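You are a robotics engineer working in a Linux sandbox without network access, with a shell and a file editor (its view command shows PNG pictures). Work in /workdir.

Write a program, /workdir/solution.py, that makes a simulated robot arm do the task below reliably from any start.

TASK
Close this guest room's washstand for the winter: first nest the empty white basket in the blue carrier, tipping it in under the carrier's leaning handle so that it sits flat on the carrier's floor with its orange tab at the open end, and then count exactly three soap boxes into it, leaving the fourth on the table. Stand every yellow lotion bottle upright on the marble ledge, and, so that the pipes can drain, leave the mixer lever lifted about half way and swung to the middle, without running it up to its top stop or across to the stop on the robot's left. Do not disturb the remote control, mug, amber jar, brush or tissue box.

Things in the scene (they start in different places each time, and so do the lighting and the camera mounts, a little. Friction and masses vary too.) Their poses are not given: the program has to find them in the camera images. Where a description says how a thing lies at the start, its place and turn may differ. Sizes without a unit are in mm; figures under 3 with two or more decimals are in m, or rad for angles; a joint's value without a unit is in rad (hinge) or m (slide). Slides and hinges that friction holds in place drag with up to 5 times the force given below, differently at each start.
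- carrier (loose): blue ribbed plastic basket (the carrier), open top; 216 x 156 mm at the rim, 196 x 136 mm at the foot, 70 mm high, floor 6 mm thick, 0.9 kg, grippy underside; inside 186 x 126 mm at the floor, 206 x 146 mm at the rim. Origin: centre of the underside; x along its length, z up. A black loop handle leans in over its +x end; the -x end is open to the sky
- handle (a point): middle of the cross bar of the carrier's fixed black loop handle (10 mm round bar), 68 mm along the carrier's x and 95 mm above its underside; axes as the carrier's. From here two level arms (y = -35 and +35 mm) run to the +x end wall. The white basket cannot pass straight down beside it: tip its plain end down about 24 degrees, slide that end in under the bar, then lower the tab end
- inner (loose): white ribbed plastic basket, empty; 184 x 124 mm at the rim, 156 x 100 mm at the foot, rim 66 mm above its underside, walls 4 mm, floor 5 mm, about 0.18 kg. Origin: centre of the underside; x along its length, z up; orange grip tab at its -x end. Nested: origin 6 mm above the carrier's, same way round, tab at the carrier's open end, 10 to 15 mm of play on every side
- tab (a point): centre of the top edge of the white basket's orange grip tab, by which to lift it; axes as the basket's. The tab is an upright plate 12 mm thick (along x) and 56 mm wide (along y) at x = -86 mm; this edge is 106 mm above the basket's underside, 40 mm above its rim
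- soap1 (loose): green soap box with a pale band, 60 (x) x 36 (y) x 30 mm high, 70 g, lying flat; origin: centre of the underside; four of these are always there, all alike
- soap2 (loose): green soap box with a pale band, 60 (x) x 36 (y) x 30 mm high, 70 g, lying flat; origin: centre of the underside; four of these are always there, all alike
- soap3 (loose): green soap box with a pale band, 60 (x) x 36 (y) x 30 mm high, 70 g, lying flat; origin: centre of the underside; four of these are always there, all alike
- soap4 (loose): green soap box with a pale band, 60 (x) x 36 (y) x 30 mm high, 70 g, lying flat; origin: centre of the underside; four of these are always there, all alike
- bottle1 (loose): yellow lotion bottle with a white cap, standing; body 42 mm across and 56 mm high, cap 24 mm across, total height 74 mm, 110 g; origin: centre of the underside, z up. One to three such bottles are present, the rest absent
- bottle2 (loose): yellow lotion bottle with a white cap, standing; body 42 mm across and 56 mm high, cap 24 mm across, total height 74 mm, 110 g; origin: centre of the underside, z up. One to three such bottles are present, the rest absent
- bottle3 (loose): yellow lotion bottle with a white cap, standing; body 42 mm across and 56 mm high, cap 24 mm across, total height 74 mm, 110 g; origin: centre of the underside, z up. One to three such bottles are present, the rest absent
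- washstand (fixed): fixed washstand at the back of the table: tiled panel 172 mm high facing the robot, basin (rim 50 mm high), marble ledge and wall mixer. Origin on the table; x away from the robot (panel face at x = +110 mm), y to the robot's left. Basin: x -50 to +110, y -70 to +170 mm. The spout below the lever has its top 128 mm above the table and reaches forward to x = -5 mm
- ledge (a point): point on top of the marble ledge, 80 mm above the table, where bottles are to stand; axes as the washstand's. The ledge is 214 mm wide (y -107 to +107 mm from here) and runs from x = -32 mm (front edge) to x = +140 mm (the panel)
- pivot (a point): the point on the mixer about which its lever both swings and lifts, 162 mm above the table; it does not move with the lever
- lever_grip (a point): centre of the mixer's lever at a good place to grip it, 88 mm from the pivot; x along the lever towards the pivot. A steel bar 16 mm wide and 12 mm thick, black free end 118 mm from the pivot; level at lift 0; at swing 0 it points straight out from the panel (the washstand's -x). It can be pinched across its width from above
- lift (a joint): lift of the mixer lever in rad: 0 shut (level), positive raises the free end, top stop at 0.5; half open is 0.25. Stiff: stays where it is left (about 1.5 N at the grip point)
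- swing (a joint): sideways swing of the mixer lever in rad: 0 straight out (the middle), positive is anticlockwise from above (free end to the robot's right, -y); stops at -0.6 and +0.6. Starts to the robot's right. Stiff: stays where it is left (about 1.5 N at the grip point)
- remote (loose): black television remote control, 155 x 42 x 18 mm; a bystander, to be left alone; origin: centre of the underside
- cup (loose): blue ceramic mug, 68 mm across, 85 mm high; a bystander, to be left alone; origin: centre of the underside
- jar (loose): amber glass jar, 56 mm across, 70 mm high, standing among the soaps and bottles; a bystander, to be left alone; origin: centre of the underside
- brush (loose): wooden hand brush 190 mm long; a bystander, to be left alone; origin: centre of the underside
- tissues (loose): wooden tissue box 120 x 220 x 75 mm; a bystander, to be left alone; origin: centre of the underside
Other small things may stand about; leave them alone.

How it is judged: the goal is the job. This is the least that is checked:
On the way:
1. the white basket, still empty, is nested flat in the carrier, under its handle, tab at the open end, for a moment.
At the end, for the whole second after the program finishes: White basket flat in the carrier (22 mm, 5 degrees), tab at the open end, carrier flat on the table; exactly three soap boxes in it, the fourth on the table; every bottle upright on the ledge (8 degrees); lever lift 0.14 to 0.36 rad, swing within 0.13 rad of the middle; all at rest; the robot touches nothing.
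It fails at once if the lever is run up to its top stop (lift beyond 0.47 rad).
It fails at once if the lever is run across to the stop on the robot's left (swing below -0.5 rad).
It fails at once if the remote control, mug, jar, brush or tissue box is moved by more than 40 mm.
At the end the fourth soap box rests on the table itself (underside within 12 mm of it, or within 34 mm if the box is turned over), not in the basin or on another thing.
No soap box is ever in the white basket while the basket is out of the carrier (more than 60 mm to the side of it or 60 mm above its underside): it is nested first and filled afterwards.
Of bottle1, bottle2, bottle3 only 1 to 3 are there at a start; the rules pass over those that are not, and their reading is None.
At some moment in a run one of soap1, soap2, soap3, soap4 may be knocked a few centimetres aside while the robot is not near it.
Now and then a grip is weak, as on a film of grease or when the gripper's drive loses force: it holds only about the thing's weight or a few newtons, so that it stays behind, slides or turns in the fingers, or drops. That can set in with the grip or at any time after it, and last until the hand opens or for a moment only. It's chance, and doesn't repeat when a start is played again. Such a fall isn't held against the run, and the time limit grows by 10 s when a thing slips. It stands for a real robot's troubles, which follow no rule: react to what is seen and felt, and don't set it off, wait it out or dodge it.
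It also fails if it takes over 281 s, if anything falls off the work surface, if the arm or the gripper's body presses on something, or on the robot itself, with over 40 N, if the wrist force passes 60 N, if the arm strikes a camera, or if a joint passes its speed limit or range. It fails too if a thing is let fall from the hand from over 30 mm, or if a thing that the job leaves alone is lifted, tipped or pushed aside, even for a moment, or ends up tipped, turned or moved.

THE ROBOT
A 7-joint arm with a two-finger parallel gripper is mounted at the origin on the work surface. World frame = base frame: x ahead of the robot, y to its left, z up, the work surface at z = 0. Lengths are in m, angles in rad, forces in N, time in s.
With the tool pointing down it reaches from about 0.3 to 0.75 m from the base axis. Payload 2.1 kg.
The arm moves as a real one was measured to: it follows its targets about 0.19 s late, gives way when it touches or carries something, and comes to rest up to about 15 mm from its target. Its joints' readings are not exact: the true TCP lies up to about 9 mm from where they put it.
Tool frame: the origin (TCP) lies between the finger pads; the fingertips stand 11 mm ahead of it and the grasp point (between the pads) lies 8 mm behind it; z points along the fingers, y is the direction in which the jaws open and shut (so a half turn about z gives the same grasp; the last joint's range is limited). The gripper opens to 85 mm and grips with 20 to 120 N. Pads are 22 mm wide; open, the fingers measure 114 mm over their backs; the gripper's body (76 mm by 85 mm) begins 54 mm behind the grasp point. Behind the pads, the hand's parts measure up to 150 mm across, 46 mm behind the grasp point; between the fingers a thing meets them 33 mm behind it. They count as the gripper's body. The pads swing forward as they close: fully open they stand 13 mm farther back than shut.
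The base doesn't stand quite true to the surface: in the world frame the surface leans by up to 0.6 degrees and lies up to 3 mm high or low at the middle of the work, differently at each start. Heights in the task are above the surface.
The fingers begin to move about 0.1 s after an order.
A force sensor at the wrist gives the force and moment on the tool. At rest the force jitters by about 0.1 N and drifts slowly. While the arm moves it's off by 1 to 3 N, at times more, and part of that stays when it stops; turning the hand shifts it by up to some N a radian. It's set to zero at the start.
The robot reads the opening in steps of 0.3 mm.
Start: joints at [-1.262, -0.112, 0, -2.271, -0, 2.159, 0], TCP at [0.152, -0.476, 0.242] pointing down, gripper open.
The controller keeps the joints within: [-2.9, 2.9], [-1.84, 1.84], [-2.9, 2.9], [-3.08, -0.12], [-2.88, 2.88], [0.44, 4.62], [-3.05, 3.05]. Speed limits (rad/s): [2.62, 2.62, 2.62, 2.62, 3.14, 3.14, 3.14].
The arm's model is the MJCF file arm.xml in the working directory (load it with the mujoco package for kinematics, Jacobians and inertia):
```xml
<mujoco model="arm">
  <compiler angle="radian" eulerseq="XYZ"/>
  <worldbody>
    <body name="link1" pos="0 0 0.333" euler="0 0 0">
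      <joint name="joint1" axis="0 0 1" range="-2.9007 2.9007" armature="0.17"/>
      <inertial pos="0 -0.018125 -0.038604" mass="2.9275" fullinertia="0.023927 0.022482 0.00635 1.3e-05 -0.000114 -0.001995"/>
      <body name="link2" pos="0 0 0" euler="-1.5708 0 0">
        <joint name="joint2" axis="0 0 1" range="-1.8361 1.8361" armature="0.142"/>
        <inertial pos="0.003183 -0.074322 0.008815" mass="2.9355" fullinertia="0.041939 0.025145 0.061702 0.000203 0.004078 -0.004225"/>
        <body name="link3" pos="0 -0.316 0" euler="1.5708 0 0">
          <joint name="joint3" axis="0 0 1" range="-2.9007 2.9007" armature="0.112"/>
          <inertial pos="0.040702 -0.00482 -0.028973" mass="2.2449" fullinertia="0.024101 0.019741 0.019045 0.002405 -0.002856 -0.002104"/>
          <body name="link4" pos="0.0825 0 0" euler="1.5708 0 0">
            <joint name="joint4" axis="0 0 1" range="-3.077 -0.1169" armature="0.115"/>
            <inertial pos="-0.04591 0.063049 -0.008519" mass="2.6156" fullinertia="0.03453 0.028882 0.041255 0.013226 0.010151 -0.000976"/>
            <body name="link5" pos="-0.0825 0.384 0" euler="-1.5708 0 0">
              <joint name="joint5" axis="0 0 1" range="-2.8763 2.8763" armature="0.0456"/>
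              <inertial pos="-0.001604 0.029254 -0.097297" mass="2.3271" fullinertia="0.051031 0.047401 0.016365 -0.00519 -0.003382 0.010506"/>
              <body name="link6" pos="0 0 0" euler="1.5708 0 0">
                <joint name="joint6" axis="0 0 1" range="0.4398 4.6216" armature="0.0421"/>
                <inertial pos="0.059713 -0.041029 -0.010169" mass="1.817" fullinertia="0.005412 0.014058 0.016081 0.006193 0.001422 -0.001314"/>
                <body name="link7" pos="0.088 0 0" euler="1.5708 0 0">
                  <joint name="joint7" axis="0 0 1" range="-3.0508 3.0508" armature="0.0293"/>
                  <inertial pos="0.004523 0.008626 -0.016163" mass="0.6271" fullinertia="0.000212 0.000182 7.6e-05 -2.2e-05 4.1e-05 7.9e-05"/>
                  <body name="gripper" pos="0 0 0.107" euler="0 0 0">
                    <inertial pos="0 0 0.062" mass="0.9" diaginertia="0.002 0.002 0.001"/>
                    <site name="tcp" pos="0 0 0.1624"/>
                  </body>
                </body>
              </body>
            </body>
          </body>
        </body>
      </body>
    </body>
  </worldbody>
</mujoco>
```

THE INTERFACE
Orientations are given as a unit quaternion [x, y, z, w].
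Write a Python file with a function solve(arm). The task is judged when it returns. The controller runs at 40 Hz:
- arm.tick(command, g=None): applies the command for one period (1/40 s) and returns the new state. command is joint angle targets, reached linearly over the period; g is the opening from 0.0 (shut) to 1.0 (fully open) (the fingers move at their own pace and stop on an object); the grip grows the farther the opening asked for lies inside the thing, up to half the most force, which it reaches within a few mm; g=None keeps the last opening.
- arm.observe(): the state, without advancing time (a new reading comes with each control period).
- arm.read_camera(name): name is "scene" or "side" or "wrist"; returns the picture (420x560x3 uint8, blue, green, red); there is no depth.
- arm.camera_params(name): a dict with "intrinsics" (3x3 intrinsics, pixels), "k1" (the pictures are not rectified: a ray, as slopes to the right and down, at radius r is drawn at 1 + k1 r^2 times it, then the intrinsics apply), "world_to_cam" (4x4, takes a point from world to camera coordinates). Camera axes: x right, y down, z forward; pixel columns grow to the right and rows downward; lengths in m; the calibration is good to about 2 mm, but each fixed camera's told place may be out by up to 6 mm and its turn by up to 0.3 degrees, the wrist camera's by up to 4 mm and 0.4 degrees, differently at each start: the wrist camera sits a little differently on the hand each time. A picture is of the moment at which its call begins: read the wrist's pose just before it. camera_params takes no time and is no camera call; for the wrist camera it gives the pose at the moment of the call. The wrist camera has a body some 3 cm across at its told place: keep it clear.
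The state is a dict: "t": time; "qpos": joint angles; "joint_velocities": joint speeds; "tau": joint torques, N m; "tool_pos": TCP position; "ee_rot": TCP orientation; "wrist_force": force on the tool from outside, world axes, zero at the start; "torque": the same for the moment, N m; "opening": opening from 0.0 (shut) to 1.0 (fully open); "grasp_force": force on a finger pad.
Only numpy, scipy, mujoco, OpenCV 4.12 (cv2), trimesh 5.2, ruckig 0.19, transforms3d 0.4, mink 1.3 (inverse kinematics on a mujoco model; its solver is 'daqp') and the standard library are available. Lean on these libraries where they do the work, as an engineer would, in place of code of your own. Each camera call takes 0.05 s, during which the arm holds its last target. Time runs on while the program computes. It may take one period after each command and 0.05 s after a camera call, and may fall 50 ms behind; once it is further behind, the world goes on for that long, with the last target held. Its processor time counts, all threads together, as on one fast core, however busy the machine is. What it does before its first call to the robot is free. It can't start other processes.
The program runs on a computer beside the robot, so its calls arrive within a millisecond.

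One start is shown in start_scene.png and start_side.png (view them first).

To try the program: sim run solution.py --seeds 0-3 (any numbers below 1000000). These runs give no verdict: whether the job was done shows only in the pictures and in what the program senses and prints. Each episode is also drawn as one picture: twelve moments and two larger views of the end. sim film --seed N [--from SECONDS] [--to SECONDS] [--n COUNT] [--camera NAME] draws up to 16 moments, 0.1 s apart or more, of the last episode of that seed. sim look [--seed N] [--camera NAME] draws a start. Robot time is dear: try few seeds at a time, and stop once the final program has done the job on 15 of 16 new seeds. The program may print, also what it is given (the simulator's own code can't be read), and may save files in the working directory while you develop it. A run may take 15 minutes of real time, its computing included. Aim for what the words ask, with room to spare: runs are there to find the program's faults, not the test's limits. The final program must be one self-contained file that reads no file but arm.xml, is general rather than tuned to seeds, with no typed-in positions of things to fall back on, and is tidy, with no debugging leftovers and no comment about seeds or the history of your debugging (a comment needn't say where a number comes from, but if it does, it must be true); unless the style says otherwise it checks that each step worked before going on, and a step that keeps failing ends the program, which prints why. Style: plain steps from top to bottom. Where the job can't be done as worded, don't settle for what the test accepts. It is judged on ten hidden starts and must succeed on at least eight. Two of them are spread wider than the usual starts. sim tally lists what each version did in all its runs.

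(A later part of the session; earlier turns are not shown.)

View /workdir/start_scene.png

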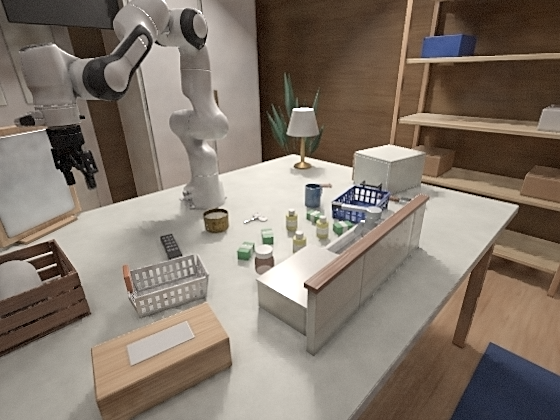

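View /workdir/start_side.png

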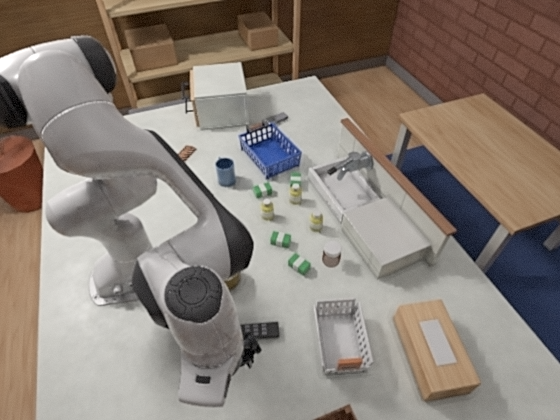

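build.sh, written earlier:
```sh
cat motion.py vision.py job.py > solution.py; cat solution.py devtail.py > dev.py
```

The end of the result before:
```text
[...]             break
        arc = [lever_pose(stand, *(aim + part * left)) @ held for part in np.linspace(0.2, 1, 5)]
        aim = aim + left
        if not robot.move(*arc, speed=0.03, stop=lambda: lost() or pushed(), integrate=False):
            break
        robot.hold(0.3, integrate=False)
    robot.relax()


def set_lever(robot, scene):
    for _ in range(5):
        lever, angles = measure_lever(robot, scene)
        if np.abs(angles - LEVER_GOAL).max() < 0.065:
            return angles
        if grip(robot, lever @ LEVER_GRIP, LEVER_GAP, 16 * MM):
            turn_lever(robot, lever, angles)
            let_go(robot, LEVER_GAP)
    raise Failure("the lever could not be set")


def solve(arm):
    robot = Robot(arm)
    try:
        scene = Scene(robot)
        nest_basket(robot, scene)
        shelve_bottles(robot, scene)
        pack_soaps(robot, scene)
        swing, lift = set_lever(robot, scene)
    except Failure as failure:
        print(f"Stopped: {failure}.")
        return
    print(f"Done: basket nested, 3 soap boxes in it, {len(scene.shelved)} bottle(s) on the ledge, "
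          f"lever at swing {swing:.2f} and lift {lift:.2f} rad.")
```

```bash
cd /workdir && cat build.sh && wc -l motion.py vision.py job.py && cat motion.py
```

```bash
cd /workdir && cat vision.py
```

```bash
cd /workdir && sed -n 1,330p job.py
```

```bash
cd /workdir && sed -n 331,800p job.py; cat devtail.py
```

```text
cat motion.py vision.py job.py > solution.py; cat solution.py devtail.py > dev.py
  295 motion.py
  469 vision.py
  668 job.py
 1432 total
"""Close the washstand for the winter.

The steps, run in order by solve() at the end of the file:
  0. survey the table with the wrist camera;
  1. tip the white basket into the carrier;
  2. stand every bottle on the ledge, which also clears the way to the soap boxes;
  3. count three soap boxes into the basket;
  4. set the mixer lever.
Each step looks at its result and tries again if need be. Lengths are in m unless said otherwise.
"""
from collections import deque

import cv2
import mujoco
import numpy as np
from scipy.optimize import least_squares, minimize
from scipy.spatial import cKDTree

cv2.setNumThreads(1)
MM = 1e-3
DT = 1 / 40


class Failure(Exception):
    """A step that cannot be completed; the message says why."""


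# ---------------------------------------------------------------- geometry

def pose(x=0.0, y=0.0, z=0.0, yaw=0.0, pitch=0.0, roll=0.0):
    """4x4 transform: translation, then turns about z, y and x."""
    cy, sy, cp, sp, cr, sr = np.cos(yaw), np.sin(yaw), np.cos(pitch), np.sin(pitch), np.cos(roll), np.sin(roll)
    return np.array([[cy * cp, cy * sp * sr - sy * cr, cy * sp * cr + sy * sr, x],
                     [sy * cp, sy * sp * sr + cy * cr, sy * sp * cr - cy * sr, y],
                     [-sp, cp * sr, cp * cr, z],
                     [0, 0, 0, 1.0]])


def apply(T, points):
    return np.asarray(points) @ T[:3, :3].T + T[:3, 3]


def yaw_of(T):
    return np.arctan2(T[1, 0], T[0, 0])


def wrap(angle, period=2 * np.pi):
    return (angle + period / 2) % period - period / 2


def raised(T, dz):
    return pose(z=dz) @ T


def at_height(T, z):
    return raised(T, z - T[2, 3])


def box(x0, x1, y0, y1, z0, z1):
    """Corners, in m, of a box given in mm."""
    return MM * np.array([[x, y, z] for x in (x0, x1) for y in (y0, y1) for z in (z0, z1)])


def ring(radius, z, n=24):
    """Points, in m, of a level circle given in mm."""
    a = np.arange(n) * 2 * np.pi / n
    return MM * np.c_[radius * np.cos(a), radius * np.sin(a), np.full(n, z)]


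def rectangle(x0, x1, y0, y1, z):
    """Edges (end point pairs), in m, of a level rectangle given in mm."""
    c = MM * np.array([[x0, y0, z], [x0, y1, z], [x1, y1, z], [x1, y0, z]])
    return np.stack([c, np.roll(c, -1, 0)], 1)


# ---------------------------------------------------------------- the arm

# A hand pose is the tool pose turned over, so that a hand pointing down has z up like the things it holds.
FLIP = pose(roll=np.pi)
Q_LOW = np.array([-2.9, -1.84, -2.9, -3.08, -2.88, 0.44, -3.05]) + 0.08
Q_HIGH = np.array([2.9, 1.84, 2.9, -0.12, 2.88, 4.62, 3.05]) - 0.08
FREE_JOINTS = [0, 1, 3, 4, 5, 6]
STROKE = 85 * MM
# True joint angles less their readings, calibrated by matching wrist pictures from many arm poses.
JOINT_OFFSETS = np.array([0, -2.5, 7.8, -3.2, 23.0, -5.2, -13.4]) * 1e-3

# The arm's spring, damper and friction, fitted to its logged torques.
JOINT_K = np.diag([40, 30, 50, 25, 35, 25, 10.0])
JOINT_D = np.diag([4, 6, 5, 5, 3, 2, 1.0])
FLANGE_K = np.diag([400, 400, 400, 15, 15, 15.0])
FLANGE_D = np.diag([37, 37, 37, 2, 2, 2.0])
FRICTION = 0.85 * np.array([0.75, 0.95, 0.65, 0.96, 1.15, 0.6, 0.41])


class Robot:
    """Smooth Cartesian moves, with the arm's lag and friction compensated."""

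    def __init__(self, arm):
        self.model = mujoco.MjModel.from_xml_path("arm.xml")
        self.data = mujoco.MjData(self.model)
        self.arm = arm
        self.state = arm.observe()
        self.recent = deque([self.joints] * 5, 5)
        self.forces = deque([np.zeros(3)] * 4, 4)
        self.integral = np.zeros(7)
        self.direction = np.zeros(7)
        self.opening = 1.0
        self.camera_shift = np.zeros(3)

    def forward(self, q):
        self.data.qpos[:] = q
        mujoco.mj_kinematics(self.model, self.data)
        mujoco.mj_comPos(self.model, self.data)
        T = np.eye(4)
        T[:3, :3], T[:3, 3] = self.data.site_xmat[0].reshape(3, 3), self.data.site_xpos[0]
        return T @ FLIP

    def inverse(self, T, q):
        """Joint angles near q for a hand pose, with joint 3 left alone; None if out of reach."""
        q, J = q.copy(), np.zeros((6, 7))
        for _ in range(25):
            now = self.forward(q)
            error = np.r_[T[:3, 3] - now[:3, 3], cv2.Rodrigues(T[:3, :3] @ now[:3, :3].T)[0].ravel()]
            if np.abs(error).max() < 2e-6:
                return q if np.all((q > Q_LOW) & (q < Q_HIGH)) else None
            mujoco.mj_jacSite(self.model, self.data, J[:3], J[3:], 0)
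            A = J[:, FREE_JOINTS]
            q[FREE_JOINTS] += np.clip(np.linalg.solve(A.T @ A + 1e-6 * np.eye(6), A.T @ error), -0.3, 0.3)
        return None

    @property
    def joints(self):
        return self.state["qpos"] + JOINT_OFFSETS

    @property
    def hand(self):
        return self.forward(self.joints)

    @property
    def target(self):
        return self.forward(self.recent[-1])

    @property
    def gap(self):
        return self.state["opening"] * STROKE

    @property
    def force(self):
        return np.mean(self.forces, 0)

    def step(self, q, integrate=True):
        """One control period towards joint angles q, which the arm reaches four periods later."""
        before, last = self.recent[-2], self.recent[-1]
        speed = (q - before) / (2 * DT)
        acceleration = np.clip((q - 2 * last + before) / DT ** 2, -6, 6)
        error = self.recent[0] - self.joints
        self.recent.append(q)
        self.direction = np.clip(self.direction + (q - last) / 1e-3, -1, 1)
        if integrate:
            self.integral = np.clip(self.integral + 3 * DT * error, -0.06, 0.06)
        self.forward(q)
        J, inertia = np.zeros((6, 7)), np.zeros(7)
        mujoco.mj_jacBody(self.model, self.data, J[:3], J[3:], self.model.nbody - 1)
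        mujoco.mj_makeM(self.model, self.data)
        mujoco.mj_mulM(self.model, self.data, inertia, acceleration)
        torque = inertia + (JOINT_D + J.T @ FLANGE_D @ J) @ speed + FRICTION * self.direction
        lead = np.linalg.solve(JOINT_K + J.T @ FLANGE_K @ J, torque)
        self.state = self.arm.tick(last + lead + 0.4 * error + self.integral - JOINT_OFFSETS, self.opening)
        self.forces.append(np.array(self.state["wrist_force"]))

    def hold(self, seconds, integrate=True):
        for _ in range(round(seconds / DT)):
            self.step(self.recent[-1], integrate)

    def settle(self):
        """Wait until the hand is at its target and still."""
        self.hold(0.15)
        for _ in range(30):
            if (np.linalg.norm(self.hand[:3, 3] - self.target[:3, 3]) < 1.5 * MM
                    and np.abs(self.state["joint_velocities"]).max() < 0.02):
                break
            self.hold(DT)

    def set_gap(self, gap, wait=True):
        self.opening = float(np.clip(gap / STROKE, 0, 1))
        if wait:
            self.hold(0.3 + 0.65 * abs(self.opening - self.state["opening"]), integrate=False)

    def wrist_yaw(self, T):
        """The hand's yaw at pose T, unwrapped about the middle of the last joint's range."""
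        bearing = np.arctan2(T[1, 3], T[0, 3])
        return bearing + wrap(yaw_of(T) - bearing)

    def coordinates(self, T):
        return np.r_[T[:3, 3], self.wrist_yaw(T), -np.arcsin(T[2, 0]), np.arctan2(T[2, 1], T[2, 2])]

    def reaches(self, T):
        bearing = np.arctan2(T[1, 3], T[0, 3])
        q = self.inverse(T, np.array([bearing, 0.3, self.recent[-1][2], -2.0, 0, 2.3, bearing - self.wrist_yaw(T)]))
        return q is not None and abs(q[6]) < 2.8 and q[3] < -0.6 and q[5] < 3.0

    def plan(self, poses, speed, turn_speed):
        """Joint angles, one row per period, through the poses with rounded corners; None if the arm cannot follow."""
        knots = np.array([self.coordinates(T) for T in [self.target, *poses]])
        steps = np.diff(knots, axis=0)
        spans = np.maximum(np.linalg.norm(steps[:, :3], axis=1) / speed, np.abs(steps[:, 3:]).max(1) / turn_speed)
        times = np.r_[0, np.cumsum(spans + 1e-4)]
        window = np.hanning(int((0.3 + 1.2 * speed + 0.15 * min(np.abs(steps[:, 3:]).max(), 1)) / DT) + 2)
        t = np.arange(1 - len(window), np.ceil(times[-1] / DT) + len(window)) * DT
        path = np.array([np.convolve(np.interp(t, times, k), window / window.sum(), "valid") for k in knots.T]).T
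        rows = [self.recent[-1]]
        for p in path[1:]:
            rows.append(self.inverse(pose(*p), rows[-1]))
            if rows[-1] is None:
                return None
        if np.abs(np.diff(rows, axis=0)).max() / DT > 2.0:
            return self.plan(poses, 0.6 * speed, 0.6 * turn_speed) if turn_speed > 0.3 else None
        return np.array(rows[1:])

    def detour(self, poses):
        """The same way, but with its turns made, hand upright, half way out from the base."""
        way = []
        for A, B in zip([self.target, *poses], poses):
            a, b = self.coordinates(A), self.coordinates(B)
            if np.abs(a[3:] - b[3:]).max() > 0.2:
                middle = (a[:2] + b[:2]) / 2
                place = [*(0.48 * middle / np.linalg.norm(middle)), max(a[2], b[2]) + 0.03]
                way += [pose(*place, *turn) for turn in (a[3:], a[3:4], b[3:4], b[3:])]
            way.append(B)
        return way

    def move(self, *poses, speed=0.3, turn_speed=1.7, stop=None, integrate=True, may_detour=False):
        """Move through the poses. Returns False if stop() ended the move early."""
        rows = self.plan(poses, speed, turn_speed)
        if rows is None and may_detour:
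            rows = self.plan(self.detour(poses), speed, turn_speed)
        if rows is None:
            raise Failure(f"the way to {poses[-1][:3, 3].round(3)} is out of the arm's reach")
        for i, q in enumerate(rows):
            self.step(q, integrate)
            if stop and stop():
                self.brake(rows[i:])
                return False
        return True

    def brake(self, rows):
        """Slow to a halt along the rest of a planned path."""
        n = 1 + int(np.abs(self.recent[-1] - self.recent[-2]).max() / DT ** 2 / 4)
        for s in np.cumsum(np.linspace(1, 0, n + 1)[1:]):
            self.step(np.array([np.interp(s, np.arange(len(rows)), column) for column in rows.T]), False)

    def pushed(self, limit):
        """A test for the wrist force having changed by more than the limit from what it is now."""
        rest = self.force
        return lambda: np.linalg.norm(self.force - rest) > limit

    def relax(self):
        """Stop pressing: take the place where the hand is as its target."""
        T = self.target
        T[:3, 3] = self.hand[:3, 3]
        self.move(T, speed=0.05, integrate=False)

    def feel_down(self, T, limit=4.5):
        """Lower slowly to pose T or until something bears the load. Returns whether something does."""
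        self.settle()
        rest = self.force[2]
        for _ in range(4):
            self.move(T, speed=0.03, stop=lambda: self.force[2] - rest > limit, integrate=False)
            self.hold(0.2, integrate=False)
            if self.force[2] - rest > 0.6 * limit:
                self.relax()
                return True
            if np.linalg.norm(self.target[:3, 3] - T[:3, 3]) < 0.5 * MM:
                break
        return False

    def picture(self):
        """A wrist picture, taken at rest."""
        self.settle()
        self.state = self.arm.observe()
        params = self.arm.camera_params("wrist")
        mount = np.linalg.inv(np.array(params["world_to_cam"]) @ self.forward(self.state["qpos"]))
        view = View(self.arm.read_camera("wrist"), np.array(params["intrinsics"]), float(params["k1"]), mount, self.hand)
        return view.shift_camera(self.camera_shift)

    def look_from(self, T):
        """A picture from hand pose T, leaning the hand back about what it looks at if T is too far out."""
        aim = pose(T[0, 3], T[1, 3], T[2, 3] - 0.15, np.arctan2(T[1, 3], T[0, 3]))
        leans = [aim @ pose(pitch=-lean) @ np.linalg.inv(aim) @ T for lean in np.arange(0, 0.55, 0.06)]
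        T = next((lean for lean in leans if self.reaches(raised(lean, 0.02))), T)
        self.set_gap(STROKE, wait=False)
        self.move(T, speed=0.4, may_detour=True)
        if self.gap < STROKE - 2 * MM:
            self.set_gap(STROKE)
        return self.picture()
```

```text


# ---------------------------------------------------------------- pictures

# OpenCV hue range, least saturation, least brightness.
COLOURS = {"green": (48, 85, 32, 25), "yellow": (19, 34, 45, 45), "orange": (5, 13, 65, 50),
           "blue": (110, 124, 55, 20), "bluish": (98, 124, 22, 15), "brown": (3, 14, 28, 25)}
# Pixels that the open fingers may cover, wherever the camera sits on its mount.
FINGER_PIXELS = np.array([[0, 318], [100, 308], [160, 258], [212, 258], [212, 345], [240, 360], [395, 360],
                          [396, 258], [452, 258], [510, 305], [560, 312], [560, 420], [0, 420]])
# The plan of the table: rows run along x, columns along y.
CELL = 2 * MM
PLAN_X, PLAN_Y = np.arange(0.2, 0.9, CELL), np.arange(-0.7, 0.7, CELL)
PLAN = np.stack(np.meshgrid(PLAN_X, PLAN_Y, indexing="ij"), -1).astype(np.float32)
IN_REACH = np.abs(np.linalg.norm(PLAN, axis=2) - 0.54) < 0.26


class View:
    """One wrist picture and the camera pose it was taken from."""

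    def __init__(self, image, K, k1, mount, hand):
        self.image, self.K, self.k1, self.mount, self.hand = image, K, k1, mount, hand
        self.shift_camera(np.zeros(3))
        pixels = image[:260:4, ::4].reshape(-1, 3).astype(float)
        pale = pixels[np.ptp(pixels, axis=1) < 0.22 * pixels.max(1)]
        balanced = cv2.transform(image, np.diag(140 / np.median(pale, 0)))
        self.hsv = cv2.cvtColor(cv2.GaussianBlur(balanced, (0, 0), 0.7), cv2.COLOR_BGR2HSV)
        self.clear = np.zeros(image.shape[:2], np.float32)
        self.clear[2:-2, 2:-2] = 1
        cv2.fillPoly(self.clear, [FINGER_PIXELS], 0)
        self.cache = {}

    def shift_camera(self, shift):
        """Correct the told camera place by a shift in the hand's axes."""
        self.to_camera = np.linalg.inv(self.hand @ pose(*shift) @ self.mount)
        return self

    def hide(self, points):
        """Disregard the part of the picture that the points' hull covers."""
        hull = cv2.convexHull(self.project(points).round().astype(np.int32))
        cv2.fillConvexPoly(self.clear, hull, 0)
        cv2.polylines(self.clear, [hull], True, 0, 9)

    def project(self, points):
        c = apply(self.to_camera.astype(points.dtype), points)
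        depth = np.maximum(c[..., 2], 0.01)
        x, y = c[..., 0] / depth, c[..., 1] / depth
        scale = 1 + self.k1 * np.minimum(x * x + y * y, 1.5)
        return np.stack([x * scale * self.K[0, 0] + self.K[0, 2], y * scale * self.K[1, 1] + self.K[1, 2]], -1)

    def mask(self, colour):
        if colour not in self.cache:
            if colour == "dark":
                found = (self.hsv[..., 2] < 72) & (self.hsv[..., 1] < 60)
            else:
                low, high, saturation, value = COLOURS[colour]
                found = cv2.inRange(self.hsv, (low, saturation, value), (high, 255, 255)) > 0
            self.cache[colour] = found.astype(np.float32)
        return self.cache[colour]

    def gradient(self, blur):
        """Gradient (right, down) of the logarithm of the brightness."""
        if blur not in self.cache:
            grey = cv2.cvtColor(self.image, cv2.COLOR_BGR2GRAY).astype(np.float32)
            grey = np.log(cv2.GaussianBlur(grey, (0, 0), blur) + 25)
            self.cache[blur] = np.dstack([cv2.Sobel(grey, -1, 1, 0), cv2.Sobel(grey, -1, 0, 1)]) * (blur / 3)
        return self.cache[blur]

    def plan_pixels(self, z):
        """Where each cell of the plan, at height z, lies in the picture."""
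        key = ("plan", z)
        if key not in self.cache:
            coarse = PLAN[2::5, 2::5]
            pixels = self.project(np.dstack([coarse, np.full(coarse.shape[:2], z, np.float32)]))
            self.cache[key] = cv2.resize(pixels.astype(np.float32), PLAN.shape[1::-1])
        return self.cache[key]


def sample(layer, pixels):
    return cv2.remap(layer, pixels.astype(np.float32, copy=False), None, cv2.INTER_LINEAR)


def share(views, colour, points):
    """The share of the visible points that show the colour."""
    hits = seen = 0
    for view in views:
        pixels = view.project(points)[None]
        clear = sample(view.clear, pixels)
        hits, seen = hits + (sample(view.mask(colour), pixels) * clear).sum(), seen + clear.sum()
    return hits / max(seen, 1)


def plan_view(views, colour, z):
    """For each cell of the plan, the share of the views that show the colour at height z."""
    hits = sum(sample(v.mask(colour) * v.clear, v.plan_pixels(z)) for v in views)
    return hits / np.maximum(sum(sample(v.clear, v.plan_pixels(z)) for v in views), 1)


def match(plan, template, yaws, least, spacing, most):
    """Best places (x, y, yaw) of a template, a function of x and y in mm, in a plan."""
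    rows, columns = np.nonzero(plan > 0.5)
    if not len(rows):
        return []
    r0, c0 = max(rows.min() - 30, 0), max(columns.min() - 30, 0)
    plan = plan[r0:rows.max() + 30, c0:columns.max() + 30]
    x, y = np.mgrid[-24:25, -24:25] * (CELL / MM)
    scores = []
    for yaw in yaws:
        wanted, unwanted = template(x * np.cos(yaw) + y * np.sin(yaw), y * np.cos(yaw) - x * np.sin(yaw))
        kernel = wanted / wanted.sum() - 0.7 * unwanted / unwanted.sum()
        scores.append(cv2.filter2D(plan, -1, kernel.astype(np.float32)))
    scores = np.array(scores)
    best, found = scores.max(0), []
    while len(found) < most and best.max() > least:
        r, c = np.unravel_index(best.argmax(), best.shape)
        found.append((PLAN_X[r + r0], PLAN_Y[c + c0], yaws[scores[:, r, c].argmax()]))
        cv2.circle(best, (int(c), int(r)), int(spacing / CELL), 0, -1)
    return found


def edge_score(views, edges, blur):
    """How well 3-D line segments lie on brightness edges in the views."""
    points = edges[:, :1] + np.linspace(0.04, 0.96, 14)[:, None] * (edges[:, 1:] - edges[:, :1])
    total = 0
    for view in views:
        pixels = view.project(points)
        along = pixels[:, -1] - pixels[:, 0]
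        normal = along[:, ::-1] * [1, -1] / (np.linalg.norm(along, axis=1, keepdims=True) + 1e-9)
        across = (sample(view.gradient(blur), pixels) * normal[:, None]).sum(-1) * sample(view.clear, pixels)
        total += np.sqrt(np.abs(np.clip(across, -0.4, 0.4).mean(1)) + 1e-3).mean()
    return total / len(views)


def climb(score, steps, blurs=(2.5, 1.0)):
    """The parameters near zero that maximise score(parameters, blur), from coarse to fine."""
    steps = np.array(steps)
    u = np.zeros(len(steps))
    for blur in blurs:
        simplex = np.vstack([u, u + np.eye(len(u)) * blur / 2])
        u = minimize(lambda u: -score(u * steps, blur), u, method="Nelder-Mead",
                     options={"initial_simplex": simplex, "xatol": 0.05, "fatol": 1.0, "maxfev": 200}).x
    return u * steps


def fit_edges(views, edges, T, blurs=(1.5, 0.8), z_spread=5 * MM, search=0.0):
    """Refine the place and yaw of a model made of line segments, first trying level shifts up to `search`."""
    def score(p, blur):
        return edge_score(views, apply(T @ pose(*p), edges), blur) - 0.002 * (p[2] / z_spread) ** 2
    shifts = np.arange(-search, search + 1e-6, 1.5 * MM)
    T = T @ pose(*max(((x, y, 0) for x in shifts for y in shifts), key=lambda p: score(p, blurs[0])))
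    return T @ pose(*climb(score, [3 * MM, 3 * MM, 0.6 * z_spread, 0.02], blurs))


DIRECTIONS = ring(1000, 0, 32)[:, :2].T


def fit_outline(views, colour, corners, T, reach=7 * MM, z_spread=0.1 * MM):
    """Refine the place and yaw of a convex thing from its coloured outline. Returns the pose and misfit in mm."""
    for margin in (reach, 4 * MM):
        seen = []
        for view in views:
            world = apply(T, corners)
            scale = view.K[0, 0] / apply(view.to_camera, world)[:, 2].mean()
            hull = cv2.convexHull(view.project(world).round().astype(np.int32))
            near = np.zeros(view.clear.shape, np.uint8)
            cv2.fillConvexPoly(near, hull, 1)
            if (near * view.clear).sum() < 0.7 * cv2.contourArea(hull):
                continue
            cv2.polylines(near, [hull], True, 1, max(int(2 * margin * scale), 1))
            blobs = cv2.findContours(near * (view.mask(colour) > 0), cv2.RETR_EXTERNAL, cv2.CHAIN_APPROX_SIMPLE)[0]
            blobs = [b for b in blobs if cv2.contourArea(b) > 0.04 * cv2.contourArea(hull)]
            if not blobs:
                continue
            outline = np.vstack(blobs)[:, 0]
            expected = hull[(hull[:, 0] @ DIRECTIONS).argmax(0), 0]
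            usable = sample(view.clear, expected[None] + 3 * DIRECTIONS.T)[0] > 0.99
            seen.append((view, usable, (outline @ DIRECTIONS).max(0) + 0.5, scale))
        if not seen:
            return T, np.inf

        def misfit(p):
            world = apply(T @ pose(*p[:3] * MM, p[3] / 30), corners)
            return np.concatenate([((v.project(world) @ DIRECTIONS).max(0) - extent)[usable] / (scale * MM)
                                   for v, usable, extent, scale in seen])

        def residuals(p):
            return np.r_[misfit(p) + p[4], p[2] * MM / z_spread, 0.02 * p[3], p[4]]

        p = least_squares(residuals, np.zeros(5), loss="soft_l1", f_scale=0.7, max_nfev=15).x
        error = np.abs(misfit(p) + np.clip(p[4], -1.5, 1.5)).mean()
        T = T @ pose(*p[:3] * MM, p[3] / 30)
    return T, error


def calibrate_camera(views):
    """The camera's true place on the hand less its told place, from where the open finger pads appear."""
    image = np.median([v.image for v in views], 0).astype(np.uint8)
    first = views[0]
    view = View(image, first.K, first.k1, first.mount, first.hand)
    u = np.linspace(0, 1, 10)[:, None]
    borders = []
    for side in (1, -1):
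        for a, b, outward in (([-9, 42.5, 2], [9, 42.5, 2], [0, 0, -1]), ([11, 42.5, 5], [11, 42.5, 18], [1, 0, 0]),
                              ([-11, 42.8, 2], [-11, 43.8, 2], [-1, 0, 0])):
            line = (a + u * np.subtract(b, a)) * [1, side, 1]
            borders.append([line, line + outward])
    borders = MM * np.array(borders)
    pixels = view.project(apply(view.hand, borders))
    along = pixels[:, 0, -1] - pixels[:, 0, 0]
    normal = along[:, ::-1] * [1, -1] / np.linalg.norm(along, axis=1, keepdims=True)
    normal *= np.sign((normal * (pixels[:, 1] - pixels[:, 0]).mean(1)).sum(1, keepdims=True))

    def score(shift, blur):
        pixels = view.project(apply(view.hand, borders[:, 0] - shift))
        return np.tanh(2 * (sample(view.gradient(blur), pixels) * normal[:, None]).sum(-1)).mean()

    shift = climb(score, [1 * MM] * 3, (8.0, 4.0, 2.0, 1.0))
    if np.abs(shift).max() > 8 * MM or score(shift, 1.0) < 0.4:
        raise Failure("the finger pads were not found in the wrist pictures")
    return shift


# ---------------------------------------------------------------- the things, in their own frames

SOAP = box(-30, 30, -18, 18, 0, 30)
SOAP_EDGES = np.vstack([rectangle(-29.5, 29.5, -17.5, 17.5, 30), rectangle(-9, 9, -17.5, 17.5, 30)[[0, 2, 0, 2]]])
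BOTTLE = np.vstack([ring(20.5, 2), ring(20.5, 46), ring(14, 58)])
CAP_EDGES = np.stack([ring(12, 74, 12), np.roll(ring(12, 74, 12), 1, 0)], 1)
# A fallen bottle's frame is level, on the surface under its middle, with x towards the cap.
FALLEN = pose(-30 * MM, 0, 21 * MM, pitch=np.pi / 2)
FALLEN_CAP = rectangle(29, 44, -12, 12, 23)[1:]
TAB_MIDDLE = pose(-86 * MM, 0, 89 * MM)
TAB = box(-92, -80, -28, 28, 66, 106)
BASKET_EDGES = np.vstack([rectangle(-92, 92, -62, 62, 66), rectangle(-88, 88, -58, 58, 66),
                          rectangle(-74, 74, -46, 46, 5), rectangle(-92, -80, -28, 28, 104)[[1, 3]]])
BASKET_INSIDE = MM * np.array([[x, y, 40] for x in range(-60, 81, 20) for y in range(-50, 51, 20)])
CARRIER = np.vstack([box(-108, 108, -78, 78, 70, 70), box(-98, 98, -68, 68, 0, 0)])
CARRIER_EDGES = np.vstack([rectangle(-108, 108, -78, 78, 70)] * 2 + [rectangle(-103, 103, -73, 73, 70)])
HANDLE_BAR = MM * np.linspace([68, -30, 95], [68, 30, 95], 13)
# The washstand's details (ledge, pivot, wooden capping of the panel) were measured in wrist pictures.
LEDGE = pose(-30 * MM, -195 * MM, 80 * MM)
PIVOT = pose(50 * MM, 50 * MM, 162 * MM)
LEVER_EDGES = np.vstack([rectangle(-120, -92, -8.3, 8.3, 6.3), rectangle(-120, -92, -8.3, 8.3, -6.3)[[1, 3]],
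                         rectangle(-92, -24, -8, 8, 6)[[1, 3]], rectangle(-92, -24, -8, 8, -6)[[1, 3]]])
STAND_EDGES = np.vstack([rectangle(-62, 110, -302, -88, 80), rectangle(-50, 110, -70, 170, 50)[[0, 1, 3]],
                         rectangle(-38, 98, -58, 158, 50)])
CAPPING_X, CAPPING_Z = 119 * MM, 168 * MM


def distance(A, B):
    """Level distance between two poses."""
    return np.hypot(*(A[:2, 3] - B[:2, 3]))


def distinct(fits, limit, spacing):
    """The poses that fit well, best first, leaving out any that overlap a better one."""
    kept = []
    for T, error in sorted(fits, key=lambda fit: fit[1]):
        if error < limit and all(distance(T, other) > spacing for other in kept):
            kept.append(T)
    return kept


def find_soaps(views, z, z_spread=0.1 * MM):
    """Poses of the soap boxes that lie at height z."""
    def template(x, y):
        return (np.abs(x) > 11) & (np.abs(x) < 29) & (np.abs(y) < 17), (np.abs(x) < 7) & (np.abs(y) < 17)
    places = match(plan_view(views, "green", z + 0.03), template, np.arange(18) * np.pi / 18, 0.5, 30 * MM, 10)
    fits = [fit_outline(views, "green", SOAP, pose(x, y, z, yaw), z_spread=z_spread) for x, y, yaw in places]
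    green_ends = MM * np.array([[x, y, 30] for x in (-24, -16, 16, 24) for y in (-11, 0, 11)])
    return distinct([fit for fit in fits if share(views, "green", apply(fit[0], green_ends)) > 0.8], 2.5, 42 * MM)


def find_bottles(views, z):
    """Poses of the bottles that stand at height z."""
    def template(x, y):
        r = np.hypot(x, y)
        return (r > 13) & (r < 20), (r > 25) & (r < 34)

    def stands(T):
        cap, shoulder, beside = (share(views, "yellow", apply(T, ring(*circle))) for circle in ((5, 74), (17, 53), (26, 56)))
        return cap < 0.3 and shoulder > (0.55 if beside < 0.3 else 0.7)

    places = match(plan_view(views, "yellow", z + 0.053) * IN_REACH, template, [0.0], 0.4, 40 * MM, 5)
    fits = [fit_outline(views, "yellow", BOTTLE, pose(x, y, z)) for x, y, _ in places]
    fits = [(fit_edges(views, CAP_EDGES, T, (1.8, 1.0), 0.1 * MM), error) for T, error in fits if error < 4.5]
    return [pose(*T[:2, 3], z) for T in distinct([fit for fit in fits if stands(fit[0])], 4.5, 38 * MM)]


def find_fallen_bottles(views, z, standing):
    """Level frames of the bottles that lie on their sides at height z."""
    def template(x, y):
        return (np.abs(np.abs(x) - 22) < 6) & (np.abs(y) < 15), (np.abs(x) < 30) & (np.abs(np.abs(y) - 32) < 5)
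    fits = []
    for x, y, yaw in match(plan_view(views, "yellow", z + 0.033) * IN_REACH, template, np.arange(18) * np.pi / 18,
                           0.45, 40 * MM, 4):
        if all(distance(pose(x, y), T) > 36 * MM for T in standing):
            both = [fit_outline(views, "yellow", apply(FALLEN, BOTTLE), pose(x, y, z, yaw + turn)) for turn in (0, np.pi)]
            fits.append(max(both, key=lambda fit: edge_score(views, apply(fit[0], FALLEN_CAP), 1.5) - 0.1 * fit[1]))
    return distinct(fits, 3.0, 40 * MM)


def stands_alone(views, colour, corners):
    """Whether the band just outside a convex thing's outline is mostly free of its colour."""
    hits = seen = 0
    for view in views:
        pixels = view.project(corners)
        outline = pixels[(pixels @ DIRECTIONS).argmax(0)]
        band = np.array([(outline + np.roll(outline, 1, 0)) / 2 + step * DIRECTIONS.T for step in (6, 9, 12)])
        clear = sample(view.clear, band)
        hits, seen = hits + (sample(view.mask(colour), band) * clear).sum(), seen + clear.sum()
    return hits < 0.2 * seen


def find_basket(views, z, askew=False):
    """Pose of the white basket, found as the orange tab that has a rim beside it, and how well its edges fit.

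    It is sought standing level at height z or, if `askew`, propped up on something."""
    def template(x, y):
        return (np.abs(x) < 6) & (np.abs(y) < 27), ((np.abs(x) > 24) | (np.abs(y) > 36)) & (np.hypot(x, y) < 48)

    def turned(T, *angles):
        return T @ TAB_MIDDLE @ pose(0, 0, 0, *angles) @ np.linalg.inv(TAB_MIDDLE)

    def score(T, blur=1.0):
        return edge_score(views, apply(T, BASKET_EDGES), blur)

    def fit_tab(T):
        return fit_outline(views, "orange", TAB, T, 10 * MM, (20 if askew else 2) * MM)

    tabs = []
    for rise in (0, 0.025, 0.05, 0.075) if askew else (0,):
        orange = plan_view(views, "orange", z + rise + 0.095) * IN_REACH
        for x, y, yaw in match(orange, template, np.arange(24) * np.pi / 24, 0.4, 50 * MM, 6):
            level = pose(x, y, z + rise, yaw) @ pose(86 * MM)
            tabs += [fit_tab(turned(level, 0, pitch)) for pitch in ((-0.4, 0, 0.4) if askew else (0,))]
    tabs = [(T, error) for T, error in tabs if stands_alone(views, "orange", apply(T, TAB))]
    guesses = [turned(T, flip) for T in distinct(tabs, 3.0, 10 * MM)[:4] for flip in (0, np.pi)]
    guesses = [T for T in guesses if share(views, "brown", apply(T, BASKET_INSIDE)) < 0.3]
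    if not guesses:
        raise Failure("the white basket's tab was not found")
    if askew:
        tilts = [(pitch, roll) for pitch in np.arange(-0.3, 0.31, 0.05) for roll in np.arange(-0.3, 0.31, 0.1)]
        guesses = sorted((turned(T, 0, *tilt) for T in guesses for tilt in tilts), key=lambda T: -score(T, 2.0))[:6]
        guesses = [fit_tab(T)[0] for T in guesses]

    def placed(start, p):
        return turned(start, *p[3:]) @ pose(*p[:3])

    def refined(start):
        spread = np.array([1.5 * MM, 1.5 * MM, 3 * MM, 0.04] + [0.1 if askew else 0.02] * 2)
        return placed(start, climb(lambda p, blur: score(placed(start, p), blur) - 0.004 * np.sum((p / spread) ** 2),
                                   spread / 2, (1.5, 0.8)))

    starts = sorted((turned(T, yaw) for T in guesses for yaw in (-0.06, -0.03, 0, 0.03, 0.06)), key=score, reverse=True)
    T = max(map(refined, starts[:4 if askew else 2]), key=score)
    return T, score(T)


def find_carrier(views, z):
    """Pose of the carrier, with +x at the handle's end."""
    blue = cv2.morphologyEx((plan_view(views, "blue", z + 0.06) > 0.4).astype(np.uint8), cv2.MORPH_CLOSE, np.ones((9, 9)))
    blobs = cv2.findContours(blue, cv2.RETR_EXTERNAL, cv2.CHAIN_APPROX_SIMPLE)[0]
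    fitting = [r for r in map(cv2.minAreaRect, blobs) if 0.17 < max(r[1]) * CELL < 0.27 and 0.12 < min(r[1]) * CELL < 0.21]
    if not fitting:
        raise Failure("the blue carrier was not found")
    (column, row), (width, height), angle = min(fitting, key=lambda r: r[0][1])
    yaw = np.pi / 2 * (width > height) - np.radians(angle)
    T, error = fit_outline(views, "blue", CARRIER, pose(PLAN_X[0] + row * CELL, PLAN_Y[0] + column * CELL, z, yaw), 20 * MM)
    if error > 5:
        raise Failure("the blue thing seen does not have the carrier's outline")
    T = fit_edges(views, CARRIER_EDGES, T, search=4.5 * MM)
    return max((T, T @ pose(yaw=np.pi)), key=lambda T: share(views, "dark", apply(T, HANDLE_BAR)))


def find_stand(views):
    """Pose of the washstand, by a search for its wooden capping and the edges of its ledge and basin."""
    slopes = {}
    for z in np.unique(STAND_EDGES[..., 2].round(3)):
        total = seen = 0
        for view in views:
            pixels = view.plan_pixels(z)
            grey = np.log(sample(view.image[..., 0], pixels).astype(np.float32) + 25)
            clear = cv2.erode(sample(view.clear, pixels), np.ones((5, 5)))[..., None]
            grey = cv2.GaussianBlur(grey, (0, 0), 1)
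            total = total + np.dstack([cv2.Sobel(grey, -1, 0, 1), cv2.Sobel(grey, -1, 1, 0)]) * clear
            seen = seen + clear
        slopes[z] = np.clip(total / np.maximum(seen, 1), -0.6, 0.6)
    wood = plan_view(views, "orange", CAPPING_Z)
    centre = np.array(PLAN.shape[1::-1]) / 2
    best = (0, None)
    for yaw in np.arange(-0.5, 0.51, 0.025):
        turn = cv2.getRotationMatrix2D(tuple(centre), -np.degrees(yaw), 1)
        turned = {z: cv2.warpAffine(s, turn, PLAN.shape[1::-1]) for z, s in slopes.items()}
        normals = np.float32([[np.cos(yaw), np.sin(yaw)], [-np.sin(yaw), np.cos(yaw)]])
        strip = cv2.warpAffine(wood, turn, PLAN.shape[1::-1])
        strip = 2 * cv2.blur(strip, (250, 19)) - cv2.blur(strip, (250, 37))
        lines, score = {}, 5 * np.roll(strip, -round(CAPPING_X / CELL), 0)
        for a, b in STAND_EDGES:
            z, along_y = round(a[2], 3), a[0] == b[0]
            if (z, along_y) not in lines:
                across = cv2.transform(turned[z], normals[:1] if along_y else normals[1:])
                lines[z, along_y] = cv2.sqrt(np.abs(cv2.blur(across, (95, 1) if along_y else (1, 65))))
            score = score + np.roll(lines[z, along_y], -np.rint((a + b)[:2] / 2 / CELL).astype(int), (0, 1))
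        if score.max() > best[0]:
            row, column = np.unravel_index(score.argmax(), score.shape)
            column, row = cv2.invertAffineTransform(turn) @ [column, row, 1]
            best = (score.max(), pose(PLAN_X[0] + row * CELL, PLAN_Y[0] + column * CELL, 0, yaw))
    return fit_edges(views, STAND_EDGES, best[1])


def find_jars(views):
    """Poses of whatever looks like the jar: a round pale lid above brown glass."""
    brown = np.max([cv2.blur(sample(v.mask("brown") * v.clear, v.plan_pixels(0.03)), (25, 25)) for v in views], 0)
    x, y = np.mgrid[-18:19, -18:19] * (CELL / MM)
    r = np.hypot(x, y)
    rim = (np.exp(-(r - 27) ** 2 / 2) / np.maximum(r, 1)).astype(np.float32)
    total = seen = 0
    for view in views:
        pixels = view.plan_pixels(0.07)
        blue = cv2.GaussianBlur(np.log(sample(view.image[..., 0], pixels).astype(np.float32) + 25), (0, 0), 1)
        clear = cv2.erode(sample(view.clear, pixels), np.ones((5, 5)))
        inward = sum(cv2.filter2D(np.clip(-cv2.Sobel(blue, -1, *order), -0.6, 0.6) * clear, -1, rim * np.float32(axis))
                     for order, axis in (((0, 1), x), ((1, 0), y)))
        total, seen = total + inward, seen + cv2.filter2D(clear, -1, rim * np.float32(r))
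    score = total / np.maximum(seen, (rim * r).sum()) * (brown > 0.1) * (cv2.blur(plan_view(views, "brown", 0.07), (15, 15)) < 0.1)
    score, jars = score * IN_REACH, []
    while len(jars) < 6 and score.max() > 0.17:
        row, column = np.unravel_index(score.argmax(), score.shape)
        jars.append(pose(PLAN_X[row], PLAN_Y[column]))
        cv2.circle(score, (int(column), int(row)), 30, 0, -1)
    return jars


def lever_pose(stand, swing, lift):
    """The lever's frame: origin at the pivot, the lever along -x."""
    return stand @ PIVOT @ pose(yaw=swing, pitch=lift)


def lever_angles(stand, point):
    """Swing and lift of a lever that passes through the point."""
    x, y, z = apply(np.linalg.inv(stand @ PIVOT), point)
    return np.array([np.arctan2(-y, -x), np.arctan2(z, np.hypot(x, y))])


def find_lever(views, stand):
    """The lever's frame, and its swing and lift."""
    black = MM * np.array([[x, y, 6] for x in (-116, -106, -96) for y in (-5, 5)])
    around = MM * np.array([[-125, 0, 6], [-106, 16, 6], [-106, -16, 6], [-82, 0, 6]])
    angles = np.array([(swing, lift) for swing in np.arange(-0.6, 0.65, 0.02) for lift in np.arange(-0.03, 0.5, 0.03)])
    probes = np.array([apply(lever_pose(stand, *a), np.vstack([black, around])) for a in angles])
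    contrast = 0
    for view in views:
        pixels = view.project(probes)
        shade = np.log(sample(view.hsv[..., 2], pixels) + 10.0)
        contrast = contrast + (shade[:, 6:].mean(1) - shade[:, :6].mean(1)) * sample(view.clear, pixels).min(1)

    def placed(start, p):
        return lever_pose(stand @ pose(*p[2:]), *(start + p[:2]))

    def score(start, p, blur):
        return edge_score(views, apply(placed(start, p), LEVER_EDGES), blur) - 0.004 * np.sum((p[2:] / (2 * MM)) ** 2)

    starts = angles[np.argsort(-contrast)[[0, 3, 8]]]
    fits = [(start, climb(lambda p, blur: score(start, p, blur), [0.02, 0.03, MM, MM, MM], (2.0, 1.0))) for start in starts]
    start, p = max(fits, key=lambda fit: score(*fit, 1.0))
    if score(start, p, 1.0) < 0.25:
        raise Failure("the mixer lever was not found")
    return placed(start, p), start + p[:2]
```

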